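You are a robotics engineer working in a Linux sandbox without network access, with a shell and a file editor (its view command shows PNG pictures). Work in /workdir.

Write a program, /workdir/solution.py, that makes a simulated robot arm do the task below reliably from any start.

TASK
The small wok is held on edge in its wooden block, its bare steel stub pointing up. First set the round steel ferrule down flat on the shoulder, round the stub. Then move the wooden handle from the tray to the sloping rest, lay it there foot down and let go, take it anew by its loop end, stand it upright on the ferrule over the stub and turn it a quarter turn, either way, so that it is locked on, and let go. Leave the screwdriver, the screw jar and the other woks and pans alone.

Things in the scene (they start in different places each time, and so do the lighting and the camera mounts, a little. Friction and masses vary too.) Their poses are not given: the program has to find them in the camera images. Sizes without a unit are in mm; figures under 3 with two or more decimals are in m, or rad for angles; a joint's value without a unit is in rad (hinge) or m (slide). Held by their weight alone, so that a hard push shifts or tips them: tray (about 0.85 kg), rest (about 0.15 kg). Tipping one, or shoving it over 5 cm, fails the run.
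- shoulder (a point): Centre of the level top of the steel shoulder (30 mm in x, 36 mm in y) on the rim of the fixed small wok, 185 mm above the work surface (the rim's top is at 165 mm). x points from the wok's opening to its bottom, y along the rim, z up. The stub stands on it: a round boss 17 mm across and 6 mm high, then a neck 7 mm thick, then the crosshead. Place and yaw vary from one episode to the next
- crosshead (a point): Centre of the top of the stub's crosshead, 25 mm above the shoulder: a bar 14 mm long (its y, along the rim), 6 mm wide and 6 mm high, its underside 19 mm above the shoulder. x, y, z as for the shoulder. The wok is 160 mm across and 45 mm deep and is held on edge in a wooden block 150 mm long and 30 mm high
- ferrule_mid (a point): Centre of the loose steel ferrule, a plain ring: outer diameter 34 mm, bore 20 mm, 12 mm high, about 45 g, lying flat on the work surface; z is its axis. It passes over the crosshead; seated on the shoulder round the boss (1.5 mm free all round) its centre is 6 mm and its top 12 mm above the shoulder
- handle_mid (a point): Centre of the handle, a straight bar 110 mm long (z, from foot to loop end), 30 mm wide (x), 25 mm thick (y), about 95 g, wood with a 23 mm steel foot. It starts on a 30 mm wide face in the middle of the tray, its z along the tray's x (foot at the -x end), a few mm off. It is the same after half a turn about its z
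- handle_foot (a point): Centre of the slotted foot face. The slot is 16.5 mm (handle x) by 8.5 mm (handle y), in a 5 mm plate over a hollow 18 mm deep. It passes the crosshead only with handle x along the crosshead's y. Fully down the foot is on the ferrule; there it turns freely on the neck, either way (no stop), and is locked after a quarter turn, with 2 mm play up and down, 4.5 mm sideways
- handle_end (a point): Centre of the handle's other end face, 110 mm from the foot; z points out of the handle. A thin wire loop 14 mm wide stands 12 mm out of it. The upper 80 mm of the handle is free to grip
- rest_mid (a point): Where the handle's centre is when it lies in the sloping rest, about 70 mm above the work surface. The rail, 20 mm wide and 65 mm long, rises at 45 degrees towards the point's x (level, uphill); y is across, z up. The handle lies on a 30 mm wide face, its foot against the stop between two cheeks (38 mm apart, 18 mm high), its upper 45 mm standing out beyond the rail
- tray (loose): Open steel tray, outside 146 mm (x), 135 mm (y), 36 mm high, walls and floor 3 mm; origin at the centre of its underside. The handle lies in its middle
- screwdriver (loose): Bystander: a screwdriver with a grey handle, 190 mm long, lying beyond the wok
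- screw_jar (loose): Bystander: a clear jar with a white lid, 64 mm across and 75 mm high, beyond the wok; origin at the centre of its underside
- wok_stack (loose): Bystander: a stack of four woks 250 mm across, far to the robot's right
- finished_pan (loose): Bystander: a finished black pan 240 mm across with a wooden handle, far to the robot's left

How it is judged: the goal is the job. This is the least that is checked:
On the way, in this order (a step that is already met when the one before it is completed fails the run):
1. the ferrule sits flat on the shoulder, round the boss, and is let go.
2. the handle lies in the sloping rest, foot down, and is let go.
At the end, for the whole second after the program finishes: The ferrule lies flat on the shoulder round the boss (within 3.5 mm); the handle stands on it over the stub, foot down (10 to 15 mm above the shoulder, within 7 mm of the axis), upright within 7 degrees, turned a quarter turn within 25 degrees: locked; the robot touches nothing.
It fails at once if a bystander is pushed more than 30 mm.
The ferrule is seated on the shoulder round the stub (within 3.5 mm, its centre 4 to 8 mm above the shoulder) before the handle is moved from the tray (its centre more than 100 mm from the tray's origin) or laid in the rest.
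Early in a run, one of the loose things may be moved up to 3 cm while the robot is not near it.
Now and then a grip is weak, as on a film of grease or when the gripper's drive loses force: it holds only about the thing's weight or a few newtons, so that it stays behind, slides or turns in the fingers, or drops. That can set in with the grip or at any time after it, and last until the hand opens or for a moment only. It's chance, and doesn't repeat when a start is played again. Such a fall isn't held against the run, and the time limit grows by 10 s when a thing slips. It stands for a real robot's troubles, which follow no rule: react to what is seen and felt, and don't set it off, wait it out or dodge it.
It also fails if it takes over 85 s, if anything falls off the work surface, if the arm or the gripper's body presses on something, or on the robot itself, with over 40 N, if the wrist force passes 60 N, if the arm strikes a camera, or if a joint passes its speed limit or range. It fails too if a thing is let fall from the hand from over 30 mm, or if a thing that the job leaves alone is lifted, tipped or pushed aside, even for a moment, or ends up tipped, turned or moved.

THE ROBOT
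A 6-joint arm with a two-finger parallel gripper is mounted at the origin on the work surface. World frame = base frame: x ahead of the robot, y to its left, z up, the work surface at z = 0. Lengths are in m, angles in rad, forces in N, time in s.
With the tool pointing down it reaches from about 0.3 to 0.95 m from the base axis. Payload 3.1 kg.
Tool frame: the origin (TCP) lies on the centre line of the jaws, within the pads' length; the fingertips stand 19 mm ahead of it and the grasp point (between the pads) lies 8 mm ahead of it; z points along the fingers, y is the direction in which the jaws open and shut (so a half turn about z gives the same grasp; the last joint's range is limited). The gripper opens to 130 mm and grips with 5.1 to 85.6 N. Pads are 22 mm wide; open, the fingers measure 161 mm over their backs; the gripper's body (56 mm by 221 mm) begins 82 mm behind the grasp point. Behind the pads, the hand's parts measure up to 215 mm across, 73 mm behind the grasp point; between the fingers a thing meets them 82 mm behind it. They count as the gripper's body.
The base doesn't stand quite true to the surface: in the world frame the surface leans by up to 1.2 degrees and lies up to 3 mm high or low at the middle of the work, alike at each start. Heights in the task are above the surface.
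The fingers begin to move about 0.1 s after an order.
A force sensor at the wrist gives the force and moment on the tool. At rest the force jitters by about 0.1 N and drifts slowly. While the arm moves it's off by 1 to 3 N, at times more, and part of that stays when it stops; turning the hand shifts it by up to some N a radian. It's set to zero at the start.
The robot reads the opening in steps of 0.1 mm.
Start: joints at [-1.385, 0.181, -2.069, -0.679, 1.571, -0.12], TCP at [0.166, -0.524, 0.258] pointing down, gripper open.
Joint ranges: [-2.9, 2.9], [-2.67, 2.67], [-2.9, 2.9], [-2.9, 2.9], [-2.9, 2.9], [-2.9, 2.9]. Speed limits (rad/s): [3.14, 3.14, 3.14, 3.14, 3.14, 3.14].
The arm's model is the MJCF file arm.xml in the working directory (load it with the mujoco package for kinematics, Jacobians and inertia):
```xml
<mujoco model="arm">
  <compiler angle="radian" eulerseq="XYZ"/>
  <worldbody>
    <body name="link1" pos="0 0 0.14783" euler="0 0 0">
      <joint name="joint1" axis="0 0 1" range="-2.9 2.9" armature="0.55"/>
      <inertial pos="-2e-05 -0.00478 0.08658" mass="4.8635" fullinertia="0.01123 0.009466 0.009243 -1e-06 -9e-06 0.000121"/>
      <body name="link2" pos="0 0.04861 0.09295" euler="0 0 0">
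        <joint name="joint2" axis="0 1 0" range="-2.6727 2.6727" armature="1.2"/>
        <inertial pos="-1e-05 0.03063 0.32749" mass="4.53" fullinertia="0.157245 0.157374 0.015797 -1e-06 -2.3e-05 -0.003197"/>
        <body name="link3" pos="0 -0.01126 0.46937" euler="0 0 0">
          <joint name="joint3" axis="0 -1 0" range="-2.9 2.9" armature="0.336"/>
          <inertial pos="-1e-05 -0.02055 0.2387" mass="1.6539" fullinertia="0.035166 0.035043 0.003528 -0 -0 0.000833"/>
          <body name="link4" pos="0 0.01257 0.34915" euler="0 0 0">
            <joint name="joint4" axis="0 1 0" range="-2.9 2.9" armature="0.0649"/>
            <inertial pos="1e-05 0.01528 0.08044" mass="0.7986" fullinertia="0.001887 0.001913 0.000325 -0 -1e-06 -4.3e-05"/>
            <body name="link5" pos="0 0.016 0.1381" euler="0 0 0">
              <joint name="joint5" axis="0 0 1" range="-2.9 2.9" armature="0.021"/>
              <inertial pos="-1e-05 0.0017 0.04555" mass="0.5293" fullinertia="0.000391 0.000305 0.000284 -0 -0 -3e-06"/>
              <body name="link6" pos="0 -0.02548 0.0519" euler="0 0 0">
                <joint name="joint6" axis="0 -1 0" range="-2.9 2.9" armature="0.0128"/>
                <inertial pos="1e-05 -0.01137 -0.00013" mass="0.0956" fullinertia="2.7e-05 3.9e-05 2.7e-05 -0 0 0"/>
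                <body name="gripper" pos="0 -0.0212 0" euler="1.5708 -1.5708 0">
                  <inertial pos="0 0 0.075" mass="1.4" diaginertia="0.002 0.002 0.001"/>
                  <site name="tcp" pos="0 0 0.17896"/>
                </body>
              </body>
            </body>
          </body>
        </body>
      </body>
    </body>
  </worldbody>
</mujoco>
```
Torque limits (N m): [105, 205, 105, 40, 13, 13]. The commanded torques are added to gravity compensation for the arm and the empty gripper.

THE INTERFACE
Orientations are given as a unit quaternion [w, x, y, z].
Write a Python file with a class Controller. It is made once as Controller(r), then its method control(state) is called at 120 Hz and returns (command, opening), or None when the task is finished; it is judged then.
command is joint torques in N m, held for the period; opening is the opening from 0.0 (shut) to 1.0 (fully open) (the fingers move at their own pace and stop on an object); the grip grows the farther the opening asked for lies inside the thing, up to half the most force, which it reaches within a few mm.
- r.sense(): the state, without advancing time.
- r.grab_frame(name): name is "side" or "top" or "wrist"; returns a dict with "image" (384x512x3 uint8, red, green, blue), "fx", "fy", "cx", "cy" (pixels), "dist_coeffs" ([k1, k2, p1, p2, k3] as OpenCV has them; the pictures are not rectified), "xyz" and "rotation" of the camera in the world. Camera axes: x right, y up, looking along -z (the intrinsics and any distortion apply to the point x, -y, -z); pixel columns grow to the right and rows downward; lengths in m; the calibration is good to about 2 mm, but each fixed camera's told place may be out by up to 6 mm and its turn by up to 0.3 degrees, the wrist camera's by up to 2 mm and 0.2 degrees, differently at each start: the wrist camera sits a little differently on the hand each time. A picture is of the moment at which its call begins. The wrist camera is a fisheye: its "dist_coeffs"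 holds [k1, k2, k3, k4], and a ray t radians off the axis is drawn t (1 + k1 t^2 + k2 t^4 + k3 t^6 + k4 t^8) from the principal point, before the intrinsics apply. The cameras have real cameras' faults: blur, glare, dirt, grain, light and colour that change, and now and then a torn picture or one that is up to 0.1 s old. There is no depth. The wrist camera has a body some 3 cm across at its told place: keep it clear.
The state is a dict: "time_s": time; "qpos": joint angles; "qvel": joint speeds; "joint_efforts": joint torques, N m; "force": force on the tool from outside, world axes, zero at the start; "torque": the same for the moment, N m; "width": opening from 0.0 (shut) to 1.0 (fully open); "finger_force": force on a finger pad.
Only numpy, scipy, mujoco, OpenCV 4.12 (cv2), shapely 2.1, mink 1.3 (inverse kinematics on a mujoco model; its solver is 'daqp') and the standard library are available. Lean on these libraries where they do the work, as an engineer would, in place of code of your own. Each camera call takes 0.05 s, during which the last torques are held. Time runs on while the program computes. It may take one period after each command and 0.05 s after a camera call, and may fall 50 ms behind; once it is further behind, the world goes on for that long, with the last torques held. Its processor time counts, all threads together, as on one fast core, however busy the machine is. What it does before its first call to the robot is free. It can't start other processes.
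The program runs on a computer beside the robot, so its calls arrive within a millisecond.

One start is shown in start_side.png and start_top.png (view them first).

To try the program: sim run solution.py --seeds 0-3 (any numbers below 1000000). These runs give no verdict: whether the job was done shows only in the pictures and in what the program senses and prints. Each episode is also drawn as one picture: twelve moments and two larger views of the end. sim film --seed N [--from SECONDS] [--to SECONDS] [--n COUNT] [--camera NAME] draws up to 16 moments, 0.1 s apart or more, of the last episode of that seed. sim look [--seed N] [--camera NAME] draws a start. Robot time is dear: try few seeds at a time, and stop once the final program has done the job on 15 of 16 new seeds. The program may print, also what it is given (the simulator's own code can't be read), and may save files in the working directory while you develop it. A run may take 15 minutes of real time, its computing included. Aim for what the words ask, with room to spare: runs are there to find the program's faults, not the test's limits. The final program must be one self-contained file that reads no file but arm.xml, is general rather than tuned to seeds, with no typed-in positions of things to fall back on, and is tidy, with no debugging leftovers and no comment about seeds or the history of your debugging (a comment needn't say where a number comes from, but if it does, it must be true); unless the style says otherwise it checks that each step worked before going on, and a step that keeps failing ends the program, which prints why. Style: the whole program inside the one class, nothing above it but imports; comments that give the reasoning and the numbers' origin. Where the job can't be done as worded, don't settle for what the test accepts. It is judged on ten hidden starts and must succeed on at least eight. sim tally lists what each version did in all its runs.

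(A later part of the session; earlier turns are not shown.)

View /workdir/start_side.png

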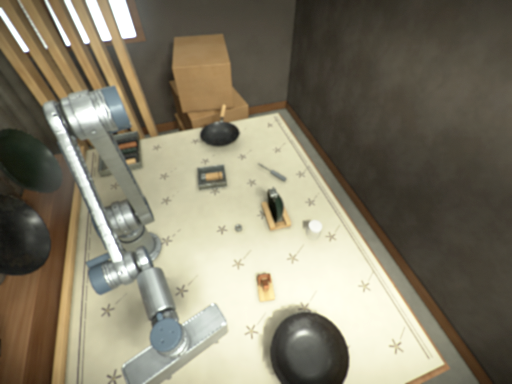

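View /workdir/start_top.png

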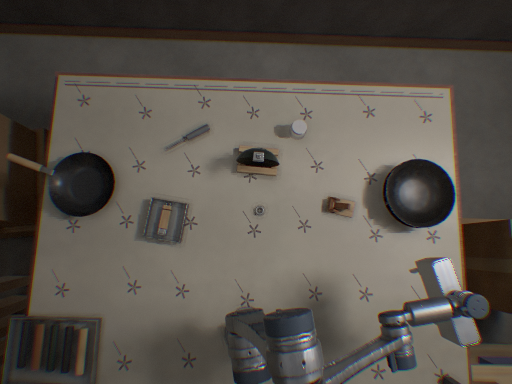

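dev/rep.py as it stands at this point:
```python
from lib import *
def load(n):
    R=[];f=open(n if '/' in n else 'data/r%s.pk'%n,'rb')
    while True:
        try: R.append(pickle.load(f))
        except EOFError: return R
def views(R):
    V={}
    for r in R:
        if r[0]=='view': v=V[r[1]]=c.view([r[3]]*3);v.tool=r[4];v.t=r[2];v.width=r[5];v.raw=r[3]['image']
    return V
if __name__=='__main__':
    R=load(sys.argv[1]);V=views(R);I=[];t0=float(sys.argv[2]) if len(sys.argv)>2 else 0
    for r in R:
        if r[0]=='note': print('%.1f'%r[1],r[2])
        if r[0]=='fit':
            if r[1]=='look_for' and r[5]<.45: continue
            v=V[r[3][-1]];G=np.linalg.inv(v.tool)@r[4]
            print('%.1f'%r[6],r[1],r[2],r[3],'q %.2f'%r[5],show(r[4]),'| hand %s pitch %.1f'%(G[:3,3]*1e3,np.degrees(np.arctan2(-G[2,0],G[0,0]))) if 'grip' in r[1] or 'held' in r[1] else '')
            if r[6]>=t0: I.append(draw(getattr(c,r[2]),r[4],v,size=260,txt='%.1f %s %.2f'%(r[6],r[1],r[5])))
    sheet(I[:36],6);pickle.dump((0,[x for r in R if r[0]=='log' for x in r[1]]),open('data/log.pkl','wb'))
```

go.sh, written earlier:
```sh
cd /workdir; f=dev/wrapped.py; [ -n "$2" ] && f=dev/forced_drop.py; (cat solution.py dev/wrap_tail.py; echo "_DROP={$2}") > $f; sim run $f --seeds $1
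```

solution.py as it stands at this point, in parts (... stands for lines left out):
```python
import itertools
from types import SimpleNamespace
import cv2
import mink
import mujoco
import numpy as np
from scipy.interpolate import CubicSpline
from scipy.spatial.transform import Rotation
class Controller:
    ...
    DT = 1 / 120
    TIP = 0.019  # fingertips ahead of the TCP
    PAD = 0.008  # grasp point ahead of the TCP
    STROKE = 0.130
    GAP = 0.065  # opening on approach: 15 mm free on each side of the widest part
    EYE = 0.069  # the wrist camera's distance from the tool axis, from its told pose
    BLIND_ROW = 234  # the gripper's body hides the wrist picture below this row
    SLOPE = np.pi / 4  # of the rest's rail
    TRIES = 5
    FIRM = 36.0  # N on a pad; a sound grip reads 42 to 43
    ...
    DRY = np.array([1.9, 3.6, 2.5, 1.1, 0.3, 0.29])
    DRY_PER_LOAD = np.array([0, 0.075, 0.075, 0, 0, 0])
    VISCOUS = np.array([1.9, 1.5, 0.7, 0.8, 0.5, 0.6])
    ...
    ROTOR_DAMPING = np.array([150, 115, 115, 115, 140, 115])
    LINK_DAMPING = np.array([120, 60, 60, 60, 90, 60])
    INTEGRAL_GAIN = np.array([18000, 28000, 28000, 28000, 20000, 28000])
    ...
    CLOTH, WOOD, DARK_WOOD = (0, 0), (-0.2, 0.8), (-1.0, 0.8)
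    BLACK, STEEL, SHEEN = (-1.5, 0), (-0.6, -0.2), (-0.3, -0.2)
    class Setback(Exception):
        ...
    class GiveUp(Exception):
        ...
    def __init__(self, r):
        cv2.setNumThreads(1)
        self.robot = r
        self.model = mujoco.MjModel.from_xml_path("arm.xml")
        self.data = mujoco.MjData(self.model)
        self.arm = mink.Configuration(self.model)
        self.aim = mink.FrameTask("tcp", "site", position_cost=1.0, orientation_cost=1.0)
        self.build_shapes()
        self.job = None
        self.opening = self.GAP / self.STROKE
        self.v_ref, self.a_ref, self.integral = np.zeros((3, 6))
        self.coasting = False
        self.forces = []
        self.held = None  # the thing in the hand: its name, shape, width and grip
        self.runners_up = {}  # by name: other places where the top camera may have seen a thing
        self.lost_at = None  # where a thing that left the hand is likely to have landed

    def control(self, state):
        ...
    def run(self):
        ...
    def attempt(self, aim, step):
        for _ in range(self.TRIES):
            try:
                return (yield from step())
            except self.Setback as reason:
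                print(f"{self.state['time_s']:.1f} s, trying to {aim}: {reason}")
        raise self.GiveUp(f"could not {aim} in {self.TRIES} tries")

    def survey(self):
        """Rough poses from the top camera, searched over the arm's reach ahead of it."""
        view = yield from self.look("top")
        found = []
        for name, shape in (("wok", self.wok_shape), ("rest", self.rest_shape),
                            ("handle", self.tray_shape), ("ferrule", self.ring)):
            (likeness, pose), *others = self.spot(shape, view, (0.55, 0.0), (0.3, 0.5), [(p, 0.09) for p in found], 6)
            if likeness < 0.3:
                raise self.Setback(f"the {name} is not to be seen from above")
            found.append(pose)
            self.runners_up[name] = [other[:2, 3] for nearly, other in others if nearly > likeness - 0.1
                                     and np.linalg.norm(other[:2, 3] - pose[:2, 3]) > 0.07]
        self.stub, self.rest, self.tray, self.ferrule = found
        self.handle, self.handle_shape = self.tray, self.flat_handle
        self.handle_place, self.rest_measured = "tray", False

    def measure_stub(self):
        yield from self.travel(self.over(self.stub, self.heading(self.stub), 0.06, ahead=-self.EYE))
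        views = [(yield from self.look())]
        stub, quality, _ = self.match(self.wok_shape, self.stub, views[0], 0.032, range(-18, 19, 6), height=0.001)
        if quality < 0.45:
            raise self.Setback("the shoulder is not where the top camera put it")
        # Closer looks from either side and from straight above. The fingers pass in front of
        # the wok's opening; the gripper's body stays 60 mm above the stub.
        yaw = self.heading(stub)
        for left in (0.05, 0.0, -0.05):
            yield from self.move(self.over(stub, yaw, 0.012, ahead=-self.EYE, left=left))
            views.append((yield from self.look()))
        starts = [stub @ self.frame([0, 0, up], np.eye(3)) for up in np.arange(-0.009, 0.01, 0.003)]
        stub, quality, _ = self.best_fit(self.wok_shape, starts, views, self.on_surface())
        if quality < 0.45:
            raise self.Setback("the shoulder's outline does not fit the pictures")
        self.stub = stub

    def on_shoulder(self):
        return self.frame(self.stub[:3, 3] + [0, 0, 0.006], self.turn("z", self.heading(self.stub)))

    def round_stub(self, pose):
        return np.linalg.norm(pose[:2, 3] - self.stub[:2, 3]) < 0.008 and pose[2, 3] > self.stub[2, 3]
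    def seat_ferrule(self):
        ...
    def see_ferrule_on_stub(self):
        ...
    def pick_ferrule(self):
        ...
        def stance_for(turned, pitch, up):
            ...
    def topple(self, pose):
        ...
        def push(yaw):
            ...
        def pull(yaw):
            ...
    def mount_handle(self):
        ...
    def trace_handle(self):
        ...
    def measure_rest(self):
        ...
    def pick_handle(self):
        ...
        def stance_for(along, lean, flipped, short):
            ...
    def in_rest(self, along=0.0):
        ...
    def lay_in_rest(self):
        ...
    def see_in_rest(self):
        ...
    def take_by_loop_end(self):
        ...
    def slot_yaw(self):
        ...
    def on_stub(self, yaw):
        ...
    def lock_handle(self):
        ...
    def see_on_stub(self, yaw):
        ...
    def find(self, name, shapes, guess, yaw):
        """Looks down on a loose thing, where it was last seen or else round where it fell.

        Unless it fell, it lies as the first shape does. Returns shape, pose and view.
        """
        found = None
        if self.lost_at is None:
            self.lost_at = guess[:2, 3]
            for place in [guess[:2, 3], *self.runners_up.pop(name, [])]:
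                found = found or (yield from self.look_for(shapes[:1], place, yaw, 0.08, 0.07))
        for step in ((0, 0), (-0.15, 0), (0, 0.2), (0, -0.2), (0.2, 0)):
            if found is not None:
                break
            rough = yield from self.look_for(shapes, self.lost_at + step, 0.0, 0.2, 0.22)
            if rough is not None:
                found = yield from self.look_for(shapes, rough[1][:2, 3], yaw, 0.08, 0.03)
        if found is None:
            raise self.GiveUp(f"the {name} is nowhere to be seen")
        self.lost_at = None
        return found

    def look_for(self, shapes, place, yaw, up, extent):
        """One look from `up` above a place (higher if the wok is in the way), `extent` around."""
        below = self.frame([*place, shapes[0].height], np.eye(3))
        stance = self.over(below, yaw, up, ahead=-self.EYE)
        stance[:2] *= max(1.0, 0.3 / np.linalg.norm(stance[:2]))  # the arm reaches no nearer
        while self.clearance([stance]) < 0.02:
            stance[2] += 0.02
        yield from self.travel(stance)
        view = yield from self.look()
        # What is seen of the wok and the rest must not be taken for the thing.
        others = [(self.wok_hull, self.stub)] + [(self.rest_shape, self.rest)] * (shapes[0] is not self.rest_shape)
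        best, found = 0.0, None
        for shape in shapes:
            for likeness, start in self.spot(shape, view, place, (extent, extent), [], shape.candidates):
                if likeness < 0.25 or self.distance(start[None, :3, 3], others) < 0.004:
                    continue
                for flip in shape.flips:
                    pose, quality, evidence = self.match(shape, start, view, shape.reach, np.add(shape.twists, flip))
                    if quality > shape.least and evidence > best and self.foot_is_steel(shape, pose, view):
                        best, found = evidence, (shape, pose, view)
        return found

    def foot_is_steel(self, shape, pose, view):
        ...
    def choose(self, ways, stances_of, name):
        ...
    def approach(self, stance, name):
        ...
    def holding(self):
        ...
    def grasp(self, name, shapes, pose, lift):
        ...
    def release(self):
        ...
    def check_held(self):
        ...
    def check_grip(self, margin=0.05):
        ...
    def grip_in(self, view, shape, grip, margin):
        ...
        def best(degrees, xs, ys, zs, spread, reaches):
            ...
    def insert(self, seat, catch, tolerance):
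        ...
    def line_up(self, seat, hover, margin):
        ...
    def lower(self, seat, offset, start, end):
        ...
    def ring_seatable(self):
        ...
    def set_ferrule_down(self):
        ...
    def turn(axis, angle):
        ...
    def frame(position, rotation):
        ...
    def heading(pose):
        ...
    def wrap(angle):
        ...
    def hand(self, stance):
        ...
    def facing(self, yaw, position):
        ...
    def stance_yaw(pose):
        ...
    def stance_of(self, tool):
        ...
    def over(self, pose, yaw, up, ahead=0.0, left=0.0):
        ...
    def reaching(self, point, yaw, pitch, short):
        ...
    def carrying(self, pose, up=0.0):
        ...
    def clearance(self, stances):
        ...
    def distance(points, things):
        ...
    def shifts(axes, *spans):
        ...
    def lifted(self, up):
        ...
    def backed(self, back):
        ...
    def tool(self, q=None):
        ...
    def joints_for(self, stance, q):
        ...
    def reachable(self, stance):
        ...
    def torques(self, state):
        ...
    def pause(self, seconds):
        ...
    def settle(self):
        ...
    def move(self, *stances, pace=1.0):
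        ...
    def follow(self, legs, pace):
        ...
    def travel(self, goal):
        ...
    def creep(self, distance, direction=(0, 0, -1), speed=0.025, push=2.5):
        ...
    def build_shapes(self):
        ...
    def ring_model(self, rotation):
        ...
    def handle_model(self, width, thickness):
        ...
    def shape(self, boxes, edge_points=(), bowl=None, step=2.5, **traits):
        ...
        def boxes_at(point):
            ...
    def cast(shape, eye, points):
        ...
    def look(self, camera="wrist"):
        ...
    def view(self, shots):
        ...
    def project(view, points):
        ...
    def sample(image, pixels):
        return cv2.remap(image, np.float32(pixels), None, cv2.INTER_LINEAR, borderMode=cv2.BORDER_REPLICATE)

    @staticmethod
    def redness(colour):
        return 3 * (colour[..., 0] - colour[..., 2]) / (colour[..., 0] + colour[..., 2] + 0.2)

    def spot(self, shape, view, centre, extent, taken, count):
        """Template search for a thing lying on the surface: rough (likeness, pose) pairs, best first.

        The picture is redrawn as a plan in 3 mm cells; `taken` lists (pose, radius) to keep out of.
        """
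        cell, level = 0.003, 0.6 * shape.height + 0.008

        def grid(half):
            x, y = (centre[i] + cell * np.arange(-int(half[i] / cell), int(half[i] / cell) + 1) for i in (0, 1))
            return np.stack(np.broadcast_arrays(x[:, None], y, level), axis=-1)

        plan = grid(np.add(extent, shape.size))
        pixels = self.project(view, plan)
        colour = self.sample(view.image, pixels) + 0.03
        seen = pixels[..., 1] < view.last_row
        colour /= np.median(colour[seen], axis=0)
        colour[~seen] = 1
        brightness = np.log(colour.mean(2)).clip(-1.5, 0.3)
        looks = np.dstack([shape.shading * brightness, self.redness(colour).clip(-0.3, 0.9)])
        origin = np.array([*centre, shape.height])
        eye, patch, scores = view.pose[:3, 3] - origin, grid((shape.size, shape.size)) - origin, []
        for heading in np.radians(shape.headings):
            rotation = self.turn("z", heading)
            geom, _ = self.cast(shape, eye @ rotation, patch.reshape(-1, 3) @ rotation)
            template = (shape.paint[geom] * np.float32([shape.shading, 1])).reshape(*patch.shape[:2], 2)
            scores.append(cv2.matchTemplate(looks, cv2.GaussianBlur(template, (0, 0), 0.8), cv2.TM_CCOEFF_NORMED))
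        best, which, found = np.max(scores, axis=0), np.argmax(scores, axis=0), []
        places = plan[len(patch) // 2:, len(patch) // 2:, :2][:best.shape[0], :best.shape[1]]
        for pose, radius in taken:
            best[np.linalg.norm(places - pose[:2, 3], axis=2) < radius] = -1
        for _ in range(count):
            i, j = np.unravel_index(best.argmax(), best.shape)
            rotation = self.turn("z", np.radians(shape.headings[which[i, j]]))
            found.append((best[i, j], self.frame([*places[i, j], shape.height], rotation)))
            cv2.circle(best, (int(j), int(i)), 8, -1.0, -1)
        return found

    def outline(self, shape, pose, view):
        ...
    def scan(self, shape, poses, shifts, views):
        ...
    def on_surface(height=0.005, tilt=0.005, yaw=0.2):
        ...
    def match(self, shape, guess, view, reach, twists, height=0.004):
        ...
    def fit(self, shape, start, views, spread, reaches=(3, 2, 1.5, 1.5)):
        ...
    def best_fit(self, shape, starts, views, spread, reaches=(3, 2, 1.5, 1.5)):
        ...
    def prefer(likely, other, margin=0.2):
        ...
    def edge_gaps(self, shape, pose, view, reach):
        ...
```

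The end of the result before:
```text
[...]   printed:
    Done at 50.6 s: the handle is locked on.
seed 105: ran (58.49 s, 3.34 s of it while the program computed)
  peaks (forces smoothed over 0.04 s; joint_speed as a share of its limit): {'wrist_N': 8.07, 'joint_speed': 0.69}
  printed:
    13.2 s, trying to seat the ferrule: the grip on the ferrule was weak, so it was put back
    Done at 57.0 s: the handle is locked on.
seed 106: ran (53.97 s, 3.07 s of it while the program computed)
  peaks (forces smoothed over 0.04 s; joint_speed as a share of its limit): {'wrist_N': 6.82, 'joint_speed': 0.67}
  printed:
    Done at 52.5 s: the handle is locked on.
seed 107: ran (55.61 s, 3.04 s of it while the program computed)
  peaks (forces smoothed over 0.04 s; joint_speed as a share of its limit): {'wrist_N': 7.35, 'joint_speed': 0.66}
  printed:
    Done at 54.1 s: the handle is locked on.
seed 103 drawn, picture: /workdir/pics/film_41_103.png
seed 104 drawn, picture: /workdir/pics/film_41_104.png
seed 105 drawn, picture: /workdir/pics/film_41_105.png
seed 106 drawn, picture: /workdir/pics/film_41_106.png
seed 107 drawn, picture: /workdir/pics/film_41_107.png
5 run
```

```bash
cd /workdir && sim run solution.py --seeds 108-111 | grep -v drawn
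```

```text
seed 108: ran (51.87 s, 3.08 s of it while the program computed)
  peaks (forces smoothed over 0.04 s; joint_speed as a share of its limit): {'wrist_N': 6.83, 'joint_speed': 0.69}
  printed:
    Done at 50.4 s: the handle is locked on.
seed 109: ran (52.09 s, 3.17 s of it while the program computed)
  peaks (forces smoothed over 0.04 s; joint_speed as a share of its limit): {'wrist_N': 6.72, 'joint_speed': 0.68}
  printed:
    Done at 50.6 s: the handle is locked on.
seed 110: ran (53.29 s, 3.09 s of it while the program computed)
  peaks (forces smoothed over 0.04 s; joint_speed as a share of its limit): {'wrist_N': 7.0, 'joint_speed': 0.68}
  printed:
    Done at 51.8 s: the handle is locked on.
seed 111: ran (52.93 s, 3.15 s of it while the program computed)
  peaks (forces smoothed over 0.04 s; joint_speed as a share of its limit): {'wrist_N': 8.41, 'joint_speed': 0.65}
  printed:
    Done at 51.4 s: the handle is locked on.
4 run
```

```bash
cd /workdir && sim run solution.py --seeds 112-115 | grep -v drawn
```

```text
seed 112: ran (51.89 s, 3.02 s of it while the program computed)
  peaks (forces smoothed over 0.04 s; joint_speed as a share of its limit): {'wrist_N': 7.75, 'joint_speed': 0.68}
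  printed:
    Done at 50.4 s: the handle is locked on.
seed 113: ran (52.8 s, 3.18 s of it while the program computed)
  peaks (forces smoothed over 0.04 s; joint_speed as a share of its limit): {'wrist_N': 5.92, 'joint_speed': 0.67}
  printed:
    Done at 51.3 s: the handle is locked on.
seed 114: ran (54.4 s, 3.03 s of it while the program computed)
  peaks (forces smoothed over 0.04 s; joint_speed as a share of its limit): {'wrist_N': 6.8, 'joint_speed': 0.67}
  printed:
    Done at 52.9 s: the handle is locked on.
seed 115: ran (16.22 s, 0.94 s of it while the program computed)
  peaks (forces smoothed over 0.04 s; joint_speed as a share of its limit): {'wrist_N': 5.55, 'joint_speed': 0.48}
  printed:
    5.7 s, trying to measure the stub: the shoulder's outline does not fit the pictures
    6.9 s, trying to measure the stub: the shoulder is not where the top camera put it
    9.7 s, trying to measure the stub: the shoulder's outline does not fit the pictures
    13.6 s, trying to measure the stub: the shoulder's outline does not fit the pictures
    14.8 s, trying to measure the stub: the shoulder is not where the top camera put it
    Giving up: could not measure the stub in 5 tries
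4 run
```

```bash
cd /workdir && md5sum solution.py; bash dev/go.sh 115 | tee /tmp/o; n=$(grep -o 'r[0-9]*\.pk' /tmp/o | tr -dc 0-9); python dev/rep.py $n 0 | grep -v look_for; echo $n
```

View /workdir/m.png

```text
cd10753ae941ccc4b03638058ad6e491  solution.py
seed 115: ran (22.1 s, 0.98 s of it while the program computed)
  peaks (forces smoothed over 0.04 s; joint_speed as a share of its limit): {'wrist_N': 5.92, 'joint_speed': 0.48}
  printed:
    data/r6068.pk
    5.6 s, trying to measure the stub: the shoulder's outline does not fit the pictures
    9.2 s, trying to measure the stub: the shoulder's outline does not fit the pictures
    13.3 s, trying to measure the stub: the shoulder's outline does not fit the pictures
    17.0 s, trying to measure the stub: the shoulder's outline does not fit the pictures
    20.6 s, trying to measure the stub: the shoulder's outline does not fit the pictures
    Giving up: could not measure the stub in 5 tries
seed 115 drawn, picture: /workdir/pics/film_50_115.png
1 run
3.0 measure_stub wok_shape [1] q 0.51 [ 384.8 -279.7  185.2] [ -0.    0.  -46.4] 
5.6 measure_stub wok_shape [1, 2, 3, 4] q 0.22 [ 385.3 -279.3  184.1] [ -0.    0.  -44.4] 
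6.5 measure_stub wok_shape [5] q 0.52 [ 371.9 -306.1  185.1] [  0.    0.  -43.6] 
9.2 measure_stub wok_shape [5, 6, 7, 8] q 0.27 [ 371.7 -307.8  178.7] [  0.   -0.  -43.8] 
10.8 measure_stub wok_shape [9] q 0.55 [ 373.6 -291.8  185.1] [ -0.    0.  -35.3] 
13.3 measure_stub wok_shape [9, 10, 11, 12] q 0.25 [ 373.5 -291.7  183.5] [ -0.   -0.  -36.5] 
14.6 measure_stub wok_shape [13] q 0.57 [ 381.8 -298.1  185.1] [  0.   -0.  -47.1] 
17.0 measure_stub wok_shape [13, 14, 15, 16] q 0.33 [ 381.8 -298.   186.1] [  0.   -0.1 -46. ] 
18.3 measure_stub wok_shape [17] q 0.45 [ 383.6 -292.1  185.1] [  0.   -0.1 -37.4] 
20.6 measure_stub wok_shape [17, 18, 19, 20] q 0.31 [ 384.9 -291.9  176.6] [ -0.   -0.1 -38.6] 
6068
```

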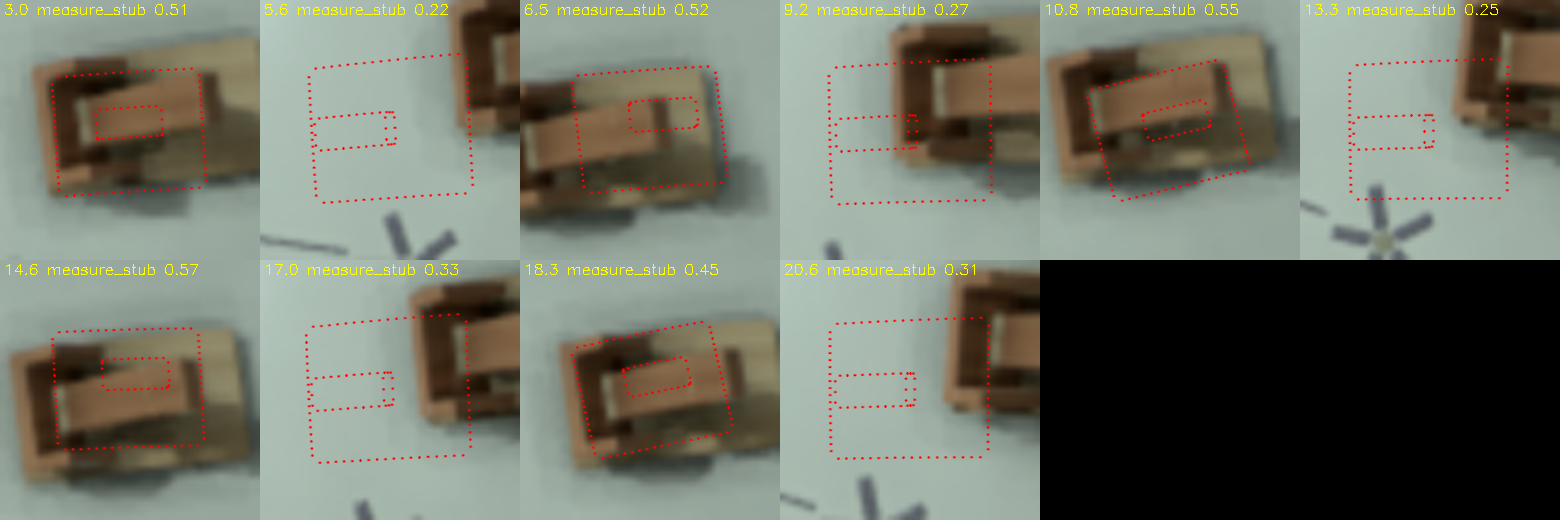

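```bash
cd /workdir && cat > dev/t30.py <<'E'
from rep import *
ids='7151 0227 4306 3952 7690 8902 2114 2066 4188 9978 9558 2862 0280 8837 3516 7973 7301 6398 8342 4850 4302 6671 4075 9048 6068'.split()
for n in ids:
    r=[r for r in load(n) if r[0]=='view'][0];v=c.view([r[3]]*3);out=n
    for nm in ('wok_shape','rest_shape','tray_shape'):
        S=c.spot(getattr(c,nm),v,(.55,0),(.3,.5),[],8);o=[s for s in S if np.linalg.norm(s[1][:2,3]-S[0][1][:2,3])>.07][:1]
        out+=' | '+' '.join('%.2f(%4.0f,%4.0f)'%(l,*p[:2,3]*1e3) for l,p in [S[0]]+o).ljust(31)
    print(out)
cv2.imwrite('m.png',cv2.resize(r[3]['image'][:,:,::-1],None,fx=2.5,fy=2.5,interpolation=cv2.INTER_CUBIC))
E
python dev/t30.py
```

View /workdir/m.png

```text
7151 | 0.80( 607,  84) 0.50( 412,-309) | 0.84( 415,-318)                 | 0.76( 406, 306) 0.58( 409,-324)
0227 | 0.84( 607,  12) 0.49( 394,-270) | 0.86( 403,-279)                 | 0.59( 400,-291) 0.58( 448, 312)
4306 | 0.75( 589,   0) 0.51( 667, 210) | 0.83( 430,-327) 0.54( 715,-213) | 0.60( 388, 291) 0.53( 424,-336)
3952 | 0.82( 628,  30) 0.53( 433,-282) | 0.88( 436,-285)                 | 0.84( 439, 291) 0.59( 433,-297)
7690 | 0.79( 625,  60) 0.57( 376,-249) | 0.84( 379,-252)                 | 0.59( 373,-261) 0.56( 391, 297)
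8902 | 0.82( 610,  12) 0.45( 430,-312) | 0.88( 430,-321)                 | 0.81( 475, 312) 0.62( 427,-330)
2114 | 0.71( 613,  66) 0.53( 436,-288) | 0.82( 433,-294)                 | 0.79( 406, 315) 0.55( 433,-306)
2066 | 0.76( 601,  78) 0.56( 397,-297) | 0.87( 385,-294)                 | 0.84( 466, 282) 0.59( 376,-306)
4188 | 0.84( 637,  12) 0.52( 385,-297) | 0.87( 385,-294)                 | 0.58( 379,-306) 0.57( 457, 324)
9978 | 0.79( 637,   0) 0.55( 688, 210) | 0.86( 409,-255)                 | 0.77( 430, 282) 0.59( 400,-264)
9558 | 0.76( 586,  30) 0.61( 421,-249) | 0.77( 442,-279) 0.53( 760,-153) | 0.80( 385, 318) 0.48( 433,-294)
2862 | 0.80( 598,  81) 0.55( 436,-240) | 0.83( 445,-252)                 | 0.78( 412, 279) 0.57( 445,-270)
0280 | 0.78( 637,  66) 0.52( 436,-240) | 0.87( 451,-252)                 | 0.57( 448,-261) 0.51( 391, 318)
8837 | 0.67( 619,  24) 0.57( 412,-276) | 0.76( 406,-276) 0.54( 691,-168) | 0.76( 439, 309) 0.53( 406,-294)
3516 | 0.74( 616,  66) 0.58( 391,-231) | 0.80( 406,-246)                 | 0.76( 436, 285) 0.56( 406,-258)
7973 | 0.84( 613,  21) 0.50( 370,-243) | 0.85( 376,-264)                 | 0.87( 436, 267) 0.59( 373,-288)
7301 | 0.82( 622,   3) 0.52( 421,-312) | 0.85( 427,-321)                 | 0.59( 424,-330) 0.58( 391, 300)
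6398 | 0.84( 604,  54)                 | 0.87( 412,-312)                 | 0.83( 481, 309) 0.60( 412,-324)
8342 | 0.82( 610,  81) 0.51( 400,-231) | 0.84( 403,-246)                 | 0.82( 412, 318) 0.59( 412,-240)
4850 | 0.75( 601,  24) 0.46( 412,-294) | 0.76( 427,-300)                 | 0.73( 421, 258) 0.55( 421,-315)
4302 | 0.72( 628,  45) 0.53( 427,-243) | 0.81( 451,-270)                 | 0.60( 454,-279) 0.58( 448, 327)
6671 | 0.74( 601,  -3) 0.54( 358,-273) | 0.76( 376,-288) 0.50( 700,-207) | 0.66( 427, 321) 0.56( 379,-303)
4075 | 0.69( 619,  42) 0.54( 430,-294) | 0.83( 427,-297) 0.57( 697,-198) | 0.75( 442, 312) 0.58( 430,-309)
9048 | 0.82( 601,  15) 0.50( 436,-276) | 0.88( 430,-282)                 | 0.85( 466, 291) 0.60( 433,-294)
6068 | 0.57( 373,-264)                 | 0.74( 388,-294)                 | 0.71( 376, 270) 0.54( 391,-306)
```

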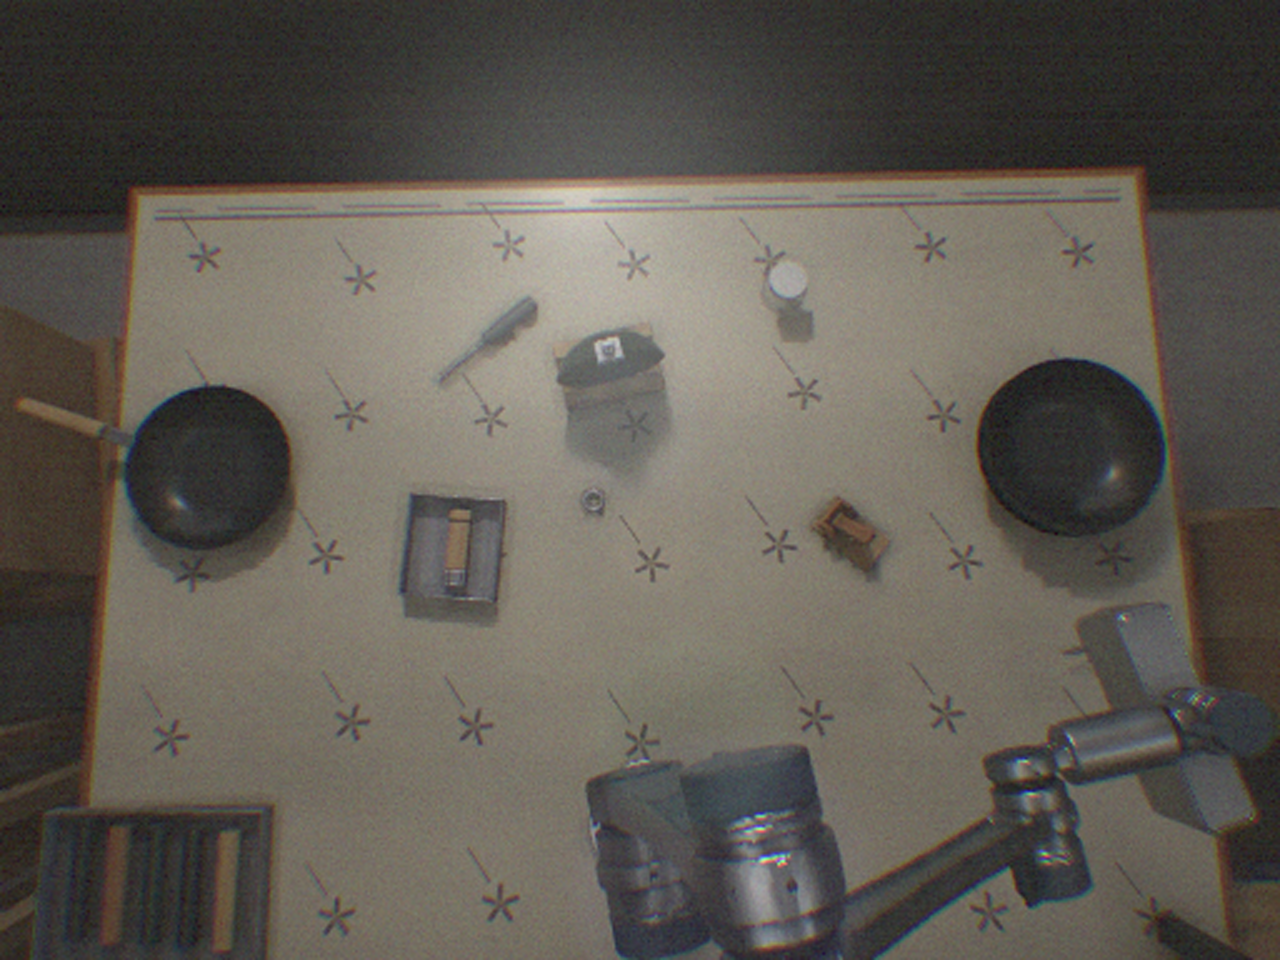

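```bash
cd /workdir && cat dev/toptest.py | head -30; cat > dev/t31.py <<'E'
from rep import *
import re,inspect,textwrap,solution
ids='7151 0227 4306 3952 7690 8902 2114 2066 4188 9978 9558 2862 0280 8837 3516 7973 7301 6398 8342 4850 4302 6671 4075 9048 6068'.split()
src=textwrap.dedent(inspect.getsource(Controller.spot))
def variant(extra):
    d=dict(vars(solution));exec(src.replace("    origin = np.array","    "+extra+"\n    origin = np.array"),d);return d['spot']
VS={'now':variant('pass'),
 'flat':variant("looks -= cv2.blur(looks,(61,61))"),
 'med':variant("bg=cv2.resize(np.float32(cv2.medianBlur(np.uint8(looks[::4,::4,0]*80+140),21)),looks.shape[1::-1]);looks[...,0]=(looks[...,0]-(bg-140)/80).clip(-1.5,.1);looks=np.float32(looks)"),
 'lo':variant("looks[...,0]=looks[...,0].clip(-.8,.1)"),
 'lo2':variant("looks[...,0]=looks[...,0].clip(-1.5,0.0)")}
print(list(VS));Q=[]
for n in ids:
    R=load(n);r=[r for r in R if r[0]=='view'][0];v=c.view([r[3]]*3);out=n
    f=[r for r in R if r[0]=='fit' and r[2]=='wok_shape'];true=f[1][4][:2,3] if n!='6068' else np.array([.6,.06]);Q.append(f[0][5])
    rest=c.spot(c.rest_shape,v,(.55,0),(.3,.5),[],1)[0][1];T=c.frame([*true,0],np.eye(3))
    for k,sp in VS.items():
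        a=sp(c,c.wok_shape,v,(.55,0),(.3,.5),[(rest,.09)],1)[0];b=sp(c,c.wok_shape,v,(.55,0),(.3,.5),[(rest,.09),(T,.09)],1)[0]
        out+=' | %.2f e%3.0f next %.2f'%(a[0],np.linalg.norm(a[1][:2,3]-true)*1e3,b[0])
    print(out)
print(show(a[1]),['%.2f'%q for q in sorted(Q)])
E
python dev/t31.py
```

```text
from rep import *
np.set_printoptions(precision=2)
VS=[views(load(n)[:1])[0] for n in '8837 4188 9978 9558 2862 0280 2066 0227 7690 2114 4306 3952 8902 7151'.split()]
f=pickle.load(open('data/g_2525.pkl','rb'))[0][0]
VS+=[c.view([dict(f,image=cv2.imread(p)[:,:,::-1].copy())]*3) for p in ['pics/look_6.png','start_top.png']]
c.wok_shape.headings=range(-80,81,10)
T=[]
for v in VS:
    F=[]
    for s in (c.wok_shape,c.tray_shape,c.rest_shape,c.ring): F.append((c.spot(s,v,(.55,0),(.3,.5),F)[0][1],.09))
    T.append([F[0],F[2],F[1],F[3]])
def test(k,s,name):
    M=[];W=[]
    for v,F in zip(VS,T):
        a=c.spot(s,v,(.55,0),(.3,.5),F[:k])[0];b=c.spot(s,v,(.55,0),(.3,.5),F[:k]+[(F[k][0],.06)])[0];M.append(a[0]-b[0]);W.append(b[1][:2,3])
    print(name,np.array(M),'min %.2f'%min(M))
    if k==3 and s.shading==1: print(np.array(W).T)
test(0,c.wok_shape,'wok');test(1,c.rest_shape,'rest')
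for sh in (0,.2,.4): c.tray_shape.shading=sh;test(2,c.tray_shape,'tray %g'%sh)
for sh in (1,.5,.25): c.ring.shading=sh;test(3,c.ring,'ring %g'%sh)
for sh,col in ((.4,(-.3,-.15)),(.4,(-.1,-.1)),(.6,(0,-.1))): c.tray_shape.shading=sh;c.tray_shape.paint[0]=col;test(2,c.tray_shape,'tray %g %s'%(sh,col))
for sh,col in ((.35,(-.6,-.2)),(.2,(-.6,-.2)),(.1,(-.6,-.2))): c.ring.shading=sh;test(3,c.ring,'ring %g %s'%(sh,col))
['now', 'flat', 'med', 'lo', 'lo2']
7151 | 0.80 e  8 next 0.38 | 0.77 e  8 next 0.49 | 0.80 e  8 next 0.51 | 0.75 e  8 next 0.37 | 0.81 e  8 next 0.38
0227 | 0.84 e 12 next 0.48 | 0.83 e 12 next 0.47 | 0.85 e 12 next 0.49 | 0.78 e 12 next 0.47 | 0.85 e 12 next 0.44
4306 | 0.75 e  5 next 0.51 | 0.75 e  5 next 0.52 | 0.76 e  5 next 0.55 | 0.67 e  6 next 0.50 | 0.76 e  5 next 0.46
3952 | 0.82 e  7 next 0.40 | 0.81 e  7 next 0.48 | 0.82 e  7 next 0.49 | 0.74 e  7 next 0.43 | 0.83 e  7 next 0.40
7690 | 0.79 e  4 next 0.45 | 0.77 e  4 next 0.48 | 0.80 e  4 next 0.51 | 0.75 e  5 next 0.46 | 0.81 e  4 next 0.42
8902 | 0.82 e  4 next 0.40 | 0.80 e  2 next 0.43 | 0.82 e  2 next 0.50 | 0.80 e  3 next 0.40 | 0.83 e  4 next 0.40
2114 | 0.71 e  7 next 0.48 | 0.70 e  3 next 0.48 | 0.73 e  3 next 0.51 | 0.60 e  6 next 0.50 | 0.74 e  7 next 0.46
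2066 | 0.76 e  2 next 0.44 | 0.74 e  2 next 0.45 | 0.76 e  6 next 0.53 | 0.73 e  6 next 0.44 | 0.78 e  2 next 0.43
4188 | 0.84 e  6 next 0.49 | 0.82 e  6 next 0.50 | 0.84 e  6 next 0.51 | 0.80 e  6 next 0.49 | 0.84 e  6 next 0.47
9978 | 0.79 e  5 next 0.55 | 0.78 e  5 next 0.56 | 0.80 e  4 next 0.56 | 0.74 e  5 next 0.55 | 0.80 e  5 next 0.49
9558 | 0.76 e  2 next 0.43 | 0.76 e  2 next 0.41 | 0.78 e  2 next 0.43 | 0.76 e  2 next 0.43 | 0.78 e  2 next 0.44
2862 | 0.80 e  5 next 0.41 | 0.78 e  2 next 0.40 | 0.80 e  5 next 0.42 | 0.72 e  2 next 0.46 | 0.81 e  5 next 0.42
0280 | 0.78 e  7 next 0.42 | 0.76 e  7 next 0.44 | 0.79 e  7 next 0.50 | 0.75 e  7 next 0.43 | 0.80 e  7 next 0.40
8837 | 0.67 e 12 next 0.45 | 0.69 e 10 next 0.52 | 0.68 e 10 next 0.50 | 0.61 e  8 next 0.46 | 0.70 e 12 next 0.45
3516 | 0.74 e  6 next 0.44 | 0.74 e  6 next 0.48 | 0.75 e  6 next 0.50 | 0.66 e  3 next 0.51 | 0.76 e  6 next 0.44
7973 | 0.84 e  4 next 0.41 | 0.82 e  7 next 0.45 | 0.84 e  7 next 0.48 | 0.78 e  7 next 0.41 | 0.85 e  4 next 0.41
7301 | 0.82 e 10 next 0.50 | 0.81 e 10 next 0.51 | 0.82 e 10 next 0.52 | 0.77 e 10 next 0.50 | 0.83 e 10 next 0.46
6398 | 0.84 e  1 next 0.44 | 0.83 e  1 next 0.44 | 0.84 e  1 next 0.50 | 0.83 e  1 next 0.44 | 0.85 e  1 next 0.40
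8342 | 0.82 e  8 next 0.40 | 0.80 e  8 next 0.42 | 0.82 e  8 next 0.45 | 0.75 e  6 next 0.44 | 0.83 e  8 next 0.40
4850 | 0.75 e  4 next 0.39 | 0.77 e  3 next 0.45 | 0.78 e  3 next 0.47 | 0.75 e  4 next 0.44 | 0.80 e  4 next 0.44
4302 | 0.72 e  4 next 0.46 | 0.72 e  8 next 0.46 | 0.73 e  8 next 0.47 | 0.63 e  8 next 0.48 | 0.75 e  4 next 0.46
6671 | 0.74 e  4 next 0.46 | 0.74 e  2 next 0.48 | 0.75 e  2 next 0.51 | 0.66 e  1 next 0.47 | 0.76 e  2 next 0.47
4075 | 0.69 e  3 next 0.39 | 0.68 e  6 next 0.49 | 0.70 e  6 next 0.51 | 0.60 e  6 next 0.32 | 0.70 e  3 next 0.36
9048 | 0.82 e 12 next 0.39 | 0.81 e 12 next 0.45 | 0.82 e 12 next 0.50 | 0.83 e 12 next 0.39 | 0.83 e 12 next 0.38
6068 | 0.43 e 26 next 0.37 | 0.51 e 26 next 0.45 | 0.51 e 28 next 0.47 | 0.44 e 26 next 0.42 | 0.40 e 26 next 0.33
[619.  42. 185.] [ 0.  0. 10.] ['0.51', '0.69', '0.75', '0.75', '0.76', '0.77', '0.78', '0.79', '0.80', '0.81', '0.82', '0.83', '0.83', '0.83', '0.84', '0.84', '0.85', '0.86', '0.86', '0.86', '0.88', '0.88', '0.91', '0.91', '0.93']
```

```bash
cd /workdir && cp solution.py dev/v18.py && cat > /tmp/e.py <<'E'
exec(open('dev/ed.py').read())
between("    def survey(self):","        # Closer looks from either side",'''    def survey(self):
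        """Rough poses from the top camera, taken while the arm is still out of its way."""
        self.top_view = yield from self.look("top")
        # The rest comes first: it stands out best, and the other things' templates half fit it.
        self.rest = self.seen_from_above("rest", self.rest_shape, [])
        self.stub = self.seen_from_above("wok", self.wok_shape, [self.rest])
        self.place_loose_parts()
        self.handle_shape, self.handle_place, self.rest_measured = self.flat_handle, "tray", False

    def seen_from_above(self, name, shape, taken):
        """A thing's likeliest pose in the arm's reach ahead of it, away from the poses taken."""
        (likeness, pose), *others = self.spot(shape, self.top_view, (0.55, 0.0), (0.3, 0.5), 3, 0.07, taken)
        if likeness < 0.3:
            raise self.Setback(f"the {name} is not to be seen from above")
        self.runners_up[name] = [other for nearly, other in others if nearly > likeness - 0.12]
        return pose

    def place_loose_parts(self):
        self.handle = self.tray = self.seen_from_above("handle", self.tray_shape, [self.rest, self.stub])
        self.ferrule = self.seen_from_above("ferrule", self.ring, [self.rest, self.stub, self.tray])

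    def doubt_wok(self):
        """Glare can wash the wok out from above, so its other likely places are tried in turn."""
        self.stub, *self.runners_up["wok"] = *self.runners_up["wok"], self.stub
        self.place_loose_parts()

    def measure_stub(self):
        yield from self.travel(self.over(self.stub, self.heading(self.stub), 0.06, ahead=-self.EYE))
        views = [(yield from self.look())]
        stub, quality, _ = self.match(self.wok_shape, self.stub, views[0], 0.032, range(-18, 19, 6), height=0.001)
        if quality < 0.52:
            self.doubt_wok()
            raise self.Setback("the shoulder is not where the top camera put it")
''')
rep('''        if quality < 0.45:
            raise self.Setback("the shoulder's outline''','''        if quality < 0.45:
            self.doubt_wok()
            raise self.Setback("the shoulder's outline''')
rep('''            for place in [guess[:2, 3], *self.runners_up.pop(name, [])]:
                found = found or (yield from self.look_for(shapes[:1], place, yaw, 0.08, 0.07))''','''            for pose in [guess, *self.runners_up.pop(name, [])]:
                found = found or (yield from self.look_for(shapes[:1], pose[:2, 3], yaw, 0.08, 0.07))''')
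rep("(extent, extent), [], shape.candidates):","(extent, extent), shape.candidates, 0.024):")
rep("def spot(self, shape, view, centre, extent, taken, count):","def spot(self, shape, view, centre, extent, count, apart, taken=()):")
rep("        The picture is redrawn as a plan in 3 mm cells; `taken` lists (pose, radius) to keep out of.\n",
    "        The picture is redrawn as a plan in 3 mm cells. The `count` poses lie `apart` from each\n        other at least, and 90 mm from those `taken`.\n")
rep('''        for pose, radius in taken:
            best[np.linalg.norm(places - pose[:2, 3], axis=2) < radius] = -1''','''        for pose in taken:
            best[np.linalg.norm(places - pose[:2, 3], axis=2) < 0.09] = -1''')
rep("cv2.circle(best, (int(j), int(i)), 8, -1.0, -1)","cv2.circle(best, (int(j), int(i)), round(apart / cell), -1.0, -1)")
rep("# by name: other places where the top camera may have seen a thing","# by name: other poses in which the top camera may have seen a thing")
save()
E
python /tmp/e.py; awk 'length>120{print FNR": "length}' solution.py
cat > dev/t32.py <<'E'
from rep import *
def survey(v,n):
    def look(cam):
        return v;yield
    c.look=look;list(c.survey())
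    print(n,*['%s %s%s'%(k,np.round(p[:2,3]*1e3).astype(int),'+'*len(c.runners_up[k])) for k,p in (('rest',c.rest),('wok',c.stub),('handle',c.tray),('ferrule',c.ferrule))],end=' ')
    ok=[(.33<c.rest[0,3]<.5 and -.37<c.rest[1,3]<-.21),(.56<c.stub[0,3]<.67 and -.03<c.stub[1,3]<.11),(.35<c.tray[0,3]<.51 and .24<c.tray[1,3]<.37),(.37<c.ferrule[0,3]<.5 and abs(c.ferrule[1,3])<.15)]
    print('' if all(ok) else ('ODD',ok))
ids='7151 0227 4306 3952 7690 8902 2114 2066 4188 9978 9558 2862 0280 8837 3516 7973 7301 6398 8342 4850 4302 6671 4075 9048 6068'.split()
for n in ids:
    r=[r for r in load(n) if r[0]=='view'][0]
    if len(sys.argv)==1: survey(c.view([r[3]]*3),n)
for p in sys.argv[1:]: survey(c.view([dict(r[3],image=cv2.imread(p)[:,:,::-1].copy())]*3),p)
if len(sys.argv)==1:
    c.doubt_wok();print(show(c.stub),len(c.runners_up['wok']))
E
python dev/t32.py; time sim look --seed 115 --camera top
```

```text
7151 rest [ 415 -318] wok [607  84] handle [406 306] ferrule [421  -9] 
0227 rest [ 403 -279] wok [607  12] handle [448 312] ferrule [466  36] 
4306 rest [ 430 -327] wok [589   0] handle [388 291]+ ferrule [433  24] 
3952 rest [ 436 -285] wok [628  30] handle [439 291] ferrule [454  84] 
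7690 rest [ 379 -252] wok [625  60] handle [391 297] ferrule [436   0] 
8902 rest [ 430 -321] wok [610  12] handle [475 312] ferrule [424 -63] 
2114 rest [ 433 -294] wok [613  66] handle [406 315] ferrule [460  57] 
2066 rest [ 385 -294] wok [601  78] handle [466 282] ferrule [430  15] 
4188 rest [ 385 -294] wok [637  12] handle [457 324]+ ferrule [439  42] 
9978 rest [ 409 -255] wok [637   0] handle [430 282] ferrule [427  48] 
9558 rest [ 442 -279] wok [586  30] handle [385 318] ferrule [439   0] 
2862 rest [ 445 -252] wok [598  81] handle [412 279] ferrule [439  87] 
0280 rest [ 451 -252] wok [637  66] handle [391 318] ferrule [445 -75] 
8837 rest [ 406 -276] wok [619  24] handle [439 309] ferrule [427  33] 
3516 rest [ 406 -246] wok [616  66] handle [436 285] ferrule [436 -48] 
7973 rest [ 376 -264] wok [613  21] handle [436 267] ferrule [445 -72] 
7301 rest [ 427 -321] wok [622   3] handle [391 300] ferrule [436  27] 
6398 rest [ 412 -312] wok [604  54] handle [481 309] ferrule [451  39] 
8342 rest [ 403 -246] wok [610  81] handle [412 318] ferrule [442  -3] 
4850 rest [ 427 -300] wok [601  24] handle [421 258] ferrule [ 454 -105] 
4302 rest [ 451 -270] wok [628  45] handle [448 327] ferrule [436 -57] 
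6671 rest [ 376 -288] wok [601  -3] handle [427 321] ferrule [436 -81] 
4075 rest [ 427 -297] wok [619  42] handle [442 312] ferrule [442  33] 
9048 rest [ 430 -282] wok [601  15] handle [466 291] ferrule [430 -75] 
6068 rest [ 388 -294] wok [619  42]++ handle [376 270] ferrule [445  69] 
[ 709. -198.  185.] [  0.   0. -70.] 2
picture: /workdir/pics/look_8.png

real	0m0.541s
user	0m0.034s
sys	0m0.000s
```

```bash
cd /workdir && mkdir -p dev/tops && for s in 115 $(seq 500 559); do p=$(sim look --seed $s --camera top | sed 's/picture: //'); cp $p dev/tops/$s.png; done; python -c "import cv2;print(cv2.imread('dev/tops/500.png').shape)"; python dev/t32.py dev/tops/*.png
```

```text
(384, 512, 3)
dev/tops/115.png rest [ 388 -294] wok [619  42]++ handle [376 270] ferrule [445  72] 
dev/tops/500.png rest [ 382 -312] wok [598  51] handle [424 303] ferrule [421  51] 
dev/tops/501.png rest [ 370 -243] wok [628  54] handle [472 333] ferrule [451  90] 
dev/tops/502.png rest [ 388 -264]+ wok [565  33] handle [421 285] ferrule [427 -36] 
dev/tops/503.png rest [ 448 -270] wok [598  12] handle [466 273] ferrule [430  81] 
dev/tops/504.png rest [ 406 -234] wok [562   3] handle [460 351] ferrule [421  39] 
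dev/tops/505.png rest [ 421 -294] wok [613  30] handle [451 270] ferrule [430  12] 
dev/tops/506.png rest [ 388 -288] wok [571  15] handle [409 288] ferrule [412  18]+ 
dev/tops/507.png rest [ 430 -315] wok [589  -3] handle [373 261] ferrule [415  15] 
dev/tops/508.png rest [ 364 -321] wok [586  -9] handle [382 279] ferrule [400  75] 
dev/tops/509.png rest [ 364 -249] wok [595  87] handle [478 297] ferrule [421  87] 
dev/tops/510.png rest [ 361 -267]+ wok [577  39] handle [355 285] ferrule [397 102] 
dev/tops/511.png rest [ 439 -282] wok [622  30] handle [421 297] ferrule [430   9] 
dev/tops/512.png rest [ 364 -261] wok [583  84] handle [400 300] ferrule [442 -27] 
dev/tops/513.png rest [ 385 -309] wok [586  -9] handle [379 288]+ ferrule [412  66] 
dev/tops/514.png rest [ 385 -285] wok [595  51] handle [433 309] ferrule [415 -33] 
dev/tops/515.png rest [ 415 -270] wok [598   3]++ handle [421 327] ferrule [427 105] 
dev/tops/516.png rest [ 403 -237] wok [547  63] handle [415 291] ferrule [421 -66] ('ODD', [np.True_, np.False_, np.True_, np.True_])
dev/tops/517.png rest [ 400 -318] wok [601  21] handle [463 309] ferrule [406 -57]+ 
dev/tops/518.png rest [ 424 -276] wok [589  51] handle [412 267] ferrule [448  -9] 
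dev/tops/519.png rest [ 358 -306] wok [556  -9]+ handle [373 327] ferrule [397  18] ('ODD', [np.True_, np.False_, np.True_, np.True_])
dev/tops/520.png rest [ 409 -231] wok [592  39] handle [448 294] ferrule [427 -36] 
dev/tops/521.png rest [ 373 -264] wok [592   3] handle [433 300] ferrule [406  60] 
dev/tops/522.png rest [ 385 -321] wok [547  48] handle [430 297] ferrule [ 394 -102] ('ODD', [np.True_, np.False_, np.True_, np.True_])
dev/tops/523.png rest [ 373 -300] wok [535  93] handle [379 273] ferrule [385   3] ('ODD', [np.True_, np.False_, np.True_, np.True_])
dev/tops/524.png rest [ 388 -270] wok [586  42] handle [448 300] ferrule [439  12] 
dev/tops/525.png rest [ 433 -249] wok [610 -12] handle [424 312] ferrule [424  45] 
dev/tops/526.png rest [ 406 -264] wok [595 -21] handle [433 294] ferrule [445  87] 
dev/tops/527.png rest [ 376 -279] wok [583  42] handle [400 312] ferrule [415 -42] 
dev/tops/528.png rest [ 376 -324]+ wok [616  -6] handle [ 679 -222]+ ferrule [412 288]++ ('ODD', [np.True_, np.True_, np.False_, np.False_])
dev/tops/529.png rest [ 397 -267] wok [580  -3] handle [478 273] ferrule [442  45] 
dev/tops/530.png rest [ 427 -261] wok [583   9] handle [382 330] ferrule [400 -57] 
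dev/tops/531.png rest [ 400 -240] wok [607  87] handle [391 312] ferrule [424  -9] 
dev/tops/532.png rest [ 427 -270] wok [556  12] handle [391 291] ferrule [394  54] ('ODD', [np.True_, np.False_, np.True_, np.True_])
dev/tops/533.png rest [ 403 -246] wok [598  45] handle [394 306] ferrule [436  45] 
dev/tops/534.png rest [ 361 -264]+ wok [592  78] handle [ 667 -177]+ ferrule [427 -27]+ ('ODD', [np.True_, np.True_, np.False_, np.True_])
dev/tops/535.png rest [ 343 -258] wok [592 -15] handle [400 279] ferrule [385  -6] 
dev/tops/536.png rest [ 367 -282] wok [580 -27] handle [388 267] ferrule [427 -21] 
dev/tops/537.png rest [ 367 -306] wok [565  57] handle [418 279] ferrule [391  72] 
dev/tops/538.png rest [ 370 -267] wok [595  81] handle [391 318] ferrule [442  54] 
dev/tops/539.png rest [ 409 -297] wok [547  15] handle [448 273]+ ferrule [403 -45] ('ODD', [np.True_, np.False_, np.True_, np.True_])
dev/tops/540.png rest [ 439 -291] wok [586  24] handle [454 285] ferrule [433  24] 
dev/tops/541.png rest [ 376 -255] wok [619  18] handle [481 282] ferrule [433  60] 
dev/tops/542.png rest [ 358 -264] wok [601  66] handle [406 306] ferrule [397  39] 
dev/tops/543.png rest [ 358 -237] wok [583  60] handle [424 291] ferrule [421 -81] 
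dev/tops/544.png rest [ 418 -330] wok [592  48] handle [430 273] ferrule [430  -6]+ 
dev/tops/545.png rest [ 343 -333] wok [553  42] handle [439 240] ferrule [397 -42] ('ODD', [np.True_, np.False_, np.False_, np.True_])
dev/tops/546.png rest [ 430 -270] wok [595  15] handle [415 294] ferrule [430 -48] 
dev/tops/547.png rest [ 394 -309] wok [568  21] handle [460 258] ferrule [424   0] 
dev/tops/548.png rest [ 373 -261] wok [562  48] handle [397 282] ferrule [409 -12] 
dev/tops/549.png rest [ 343 -303] wok [541  18] handle [415 279] ferrule [391  12] ('ODD', [np.True_, np.False_, np.True_, np.True_])
dev/tops/550.png rest [ 385 -303] wok [571  60] handle [439 291]++ ferrule [427 -21] 
dev/tops/551.png rest [ 373 -273] wok [610  18] handle [430 300] ferrule [421 -51] 
dev/tops/552.png rest [ 394 -261] wok [574  15] handle [439 279] ferrule [412 -69] 
dev/tops/553.png rest [ 358 -246] wok [607  51] handle [394 300] ferrule [430 105] 
dev/tops/554.png rest [ 430 -291] wok [625   9] handle [445 261] ferrule [427  72] 
dev/tops/555.png rest [ 394 -297] wok [559 -39] handle [361 312] ferrule [412  18] ('ODD', [np.True_, np.False_, np.True_, np.True_])
dev/tops/556.png rest [ 376 -294] wok [604 -15] handle [466 318] ferrule [406 -54] 
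dev/tops/557.png rest [ 391 -267] wok [613   6] handle [421 288] ferrule [412 -39] 
dev/tops/558.png rest [ 370 -282] wok [598  12] handle [406 303] ferrule [415  15] 
dev/tops/559.png rest [ 343 -312] wok [586  39] handle [445 303] ferrule [403 -15]
```

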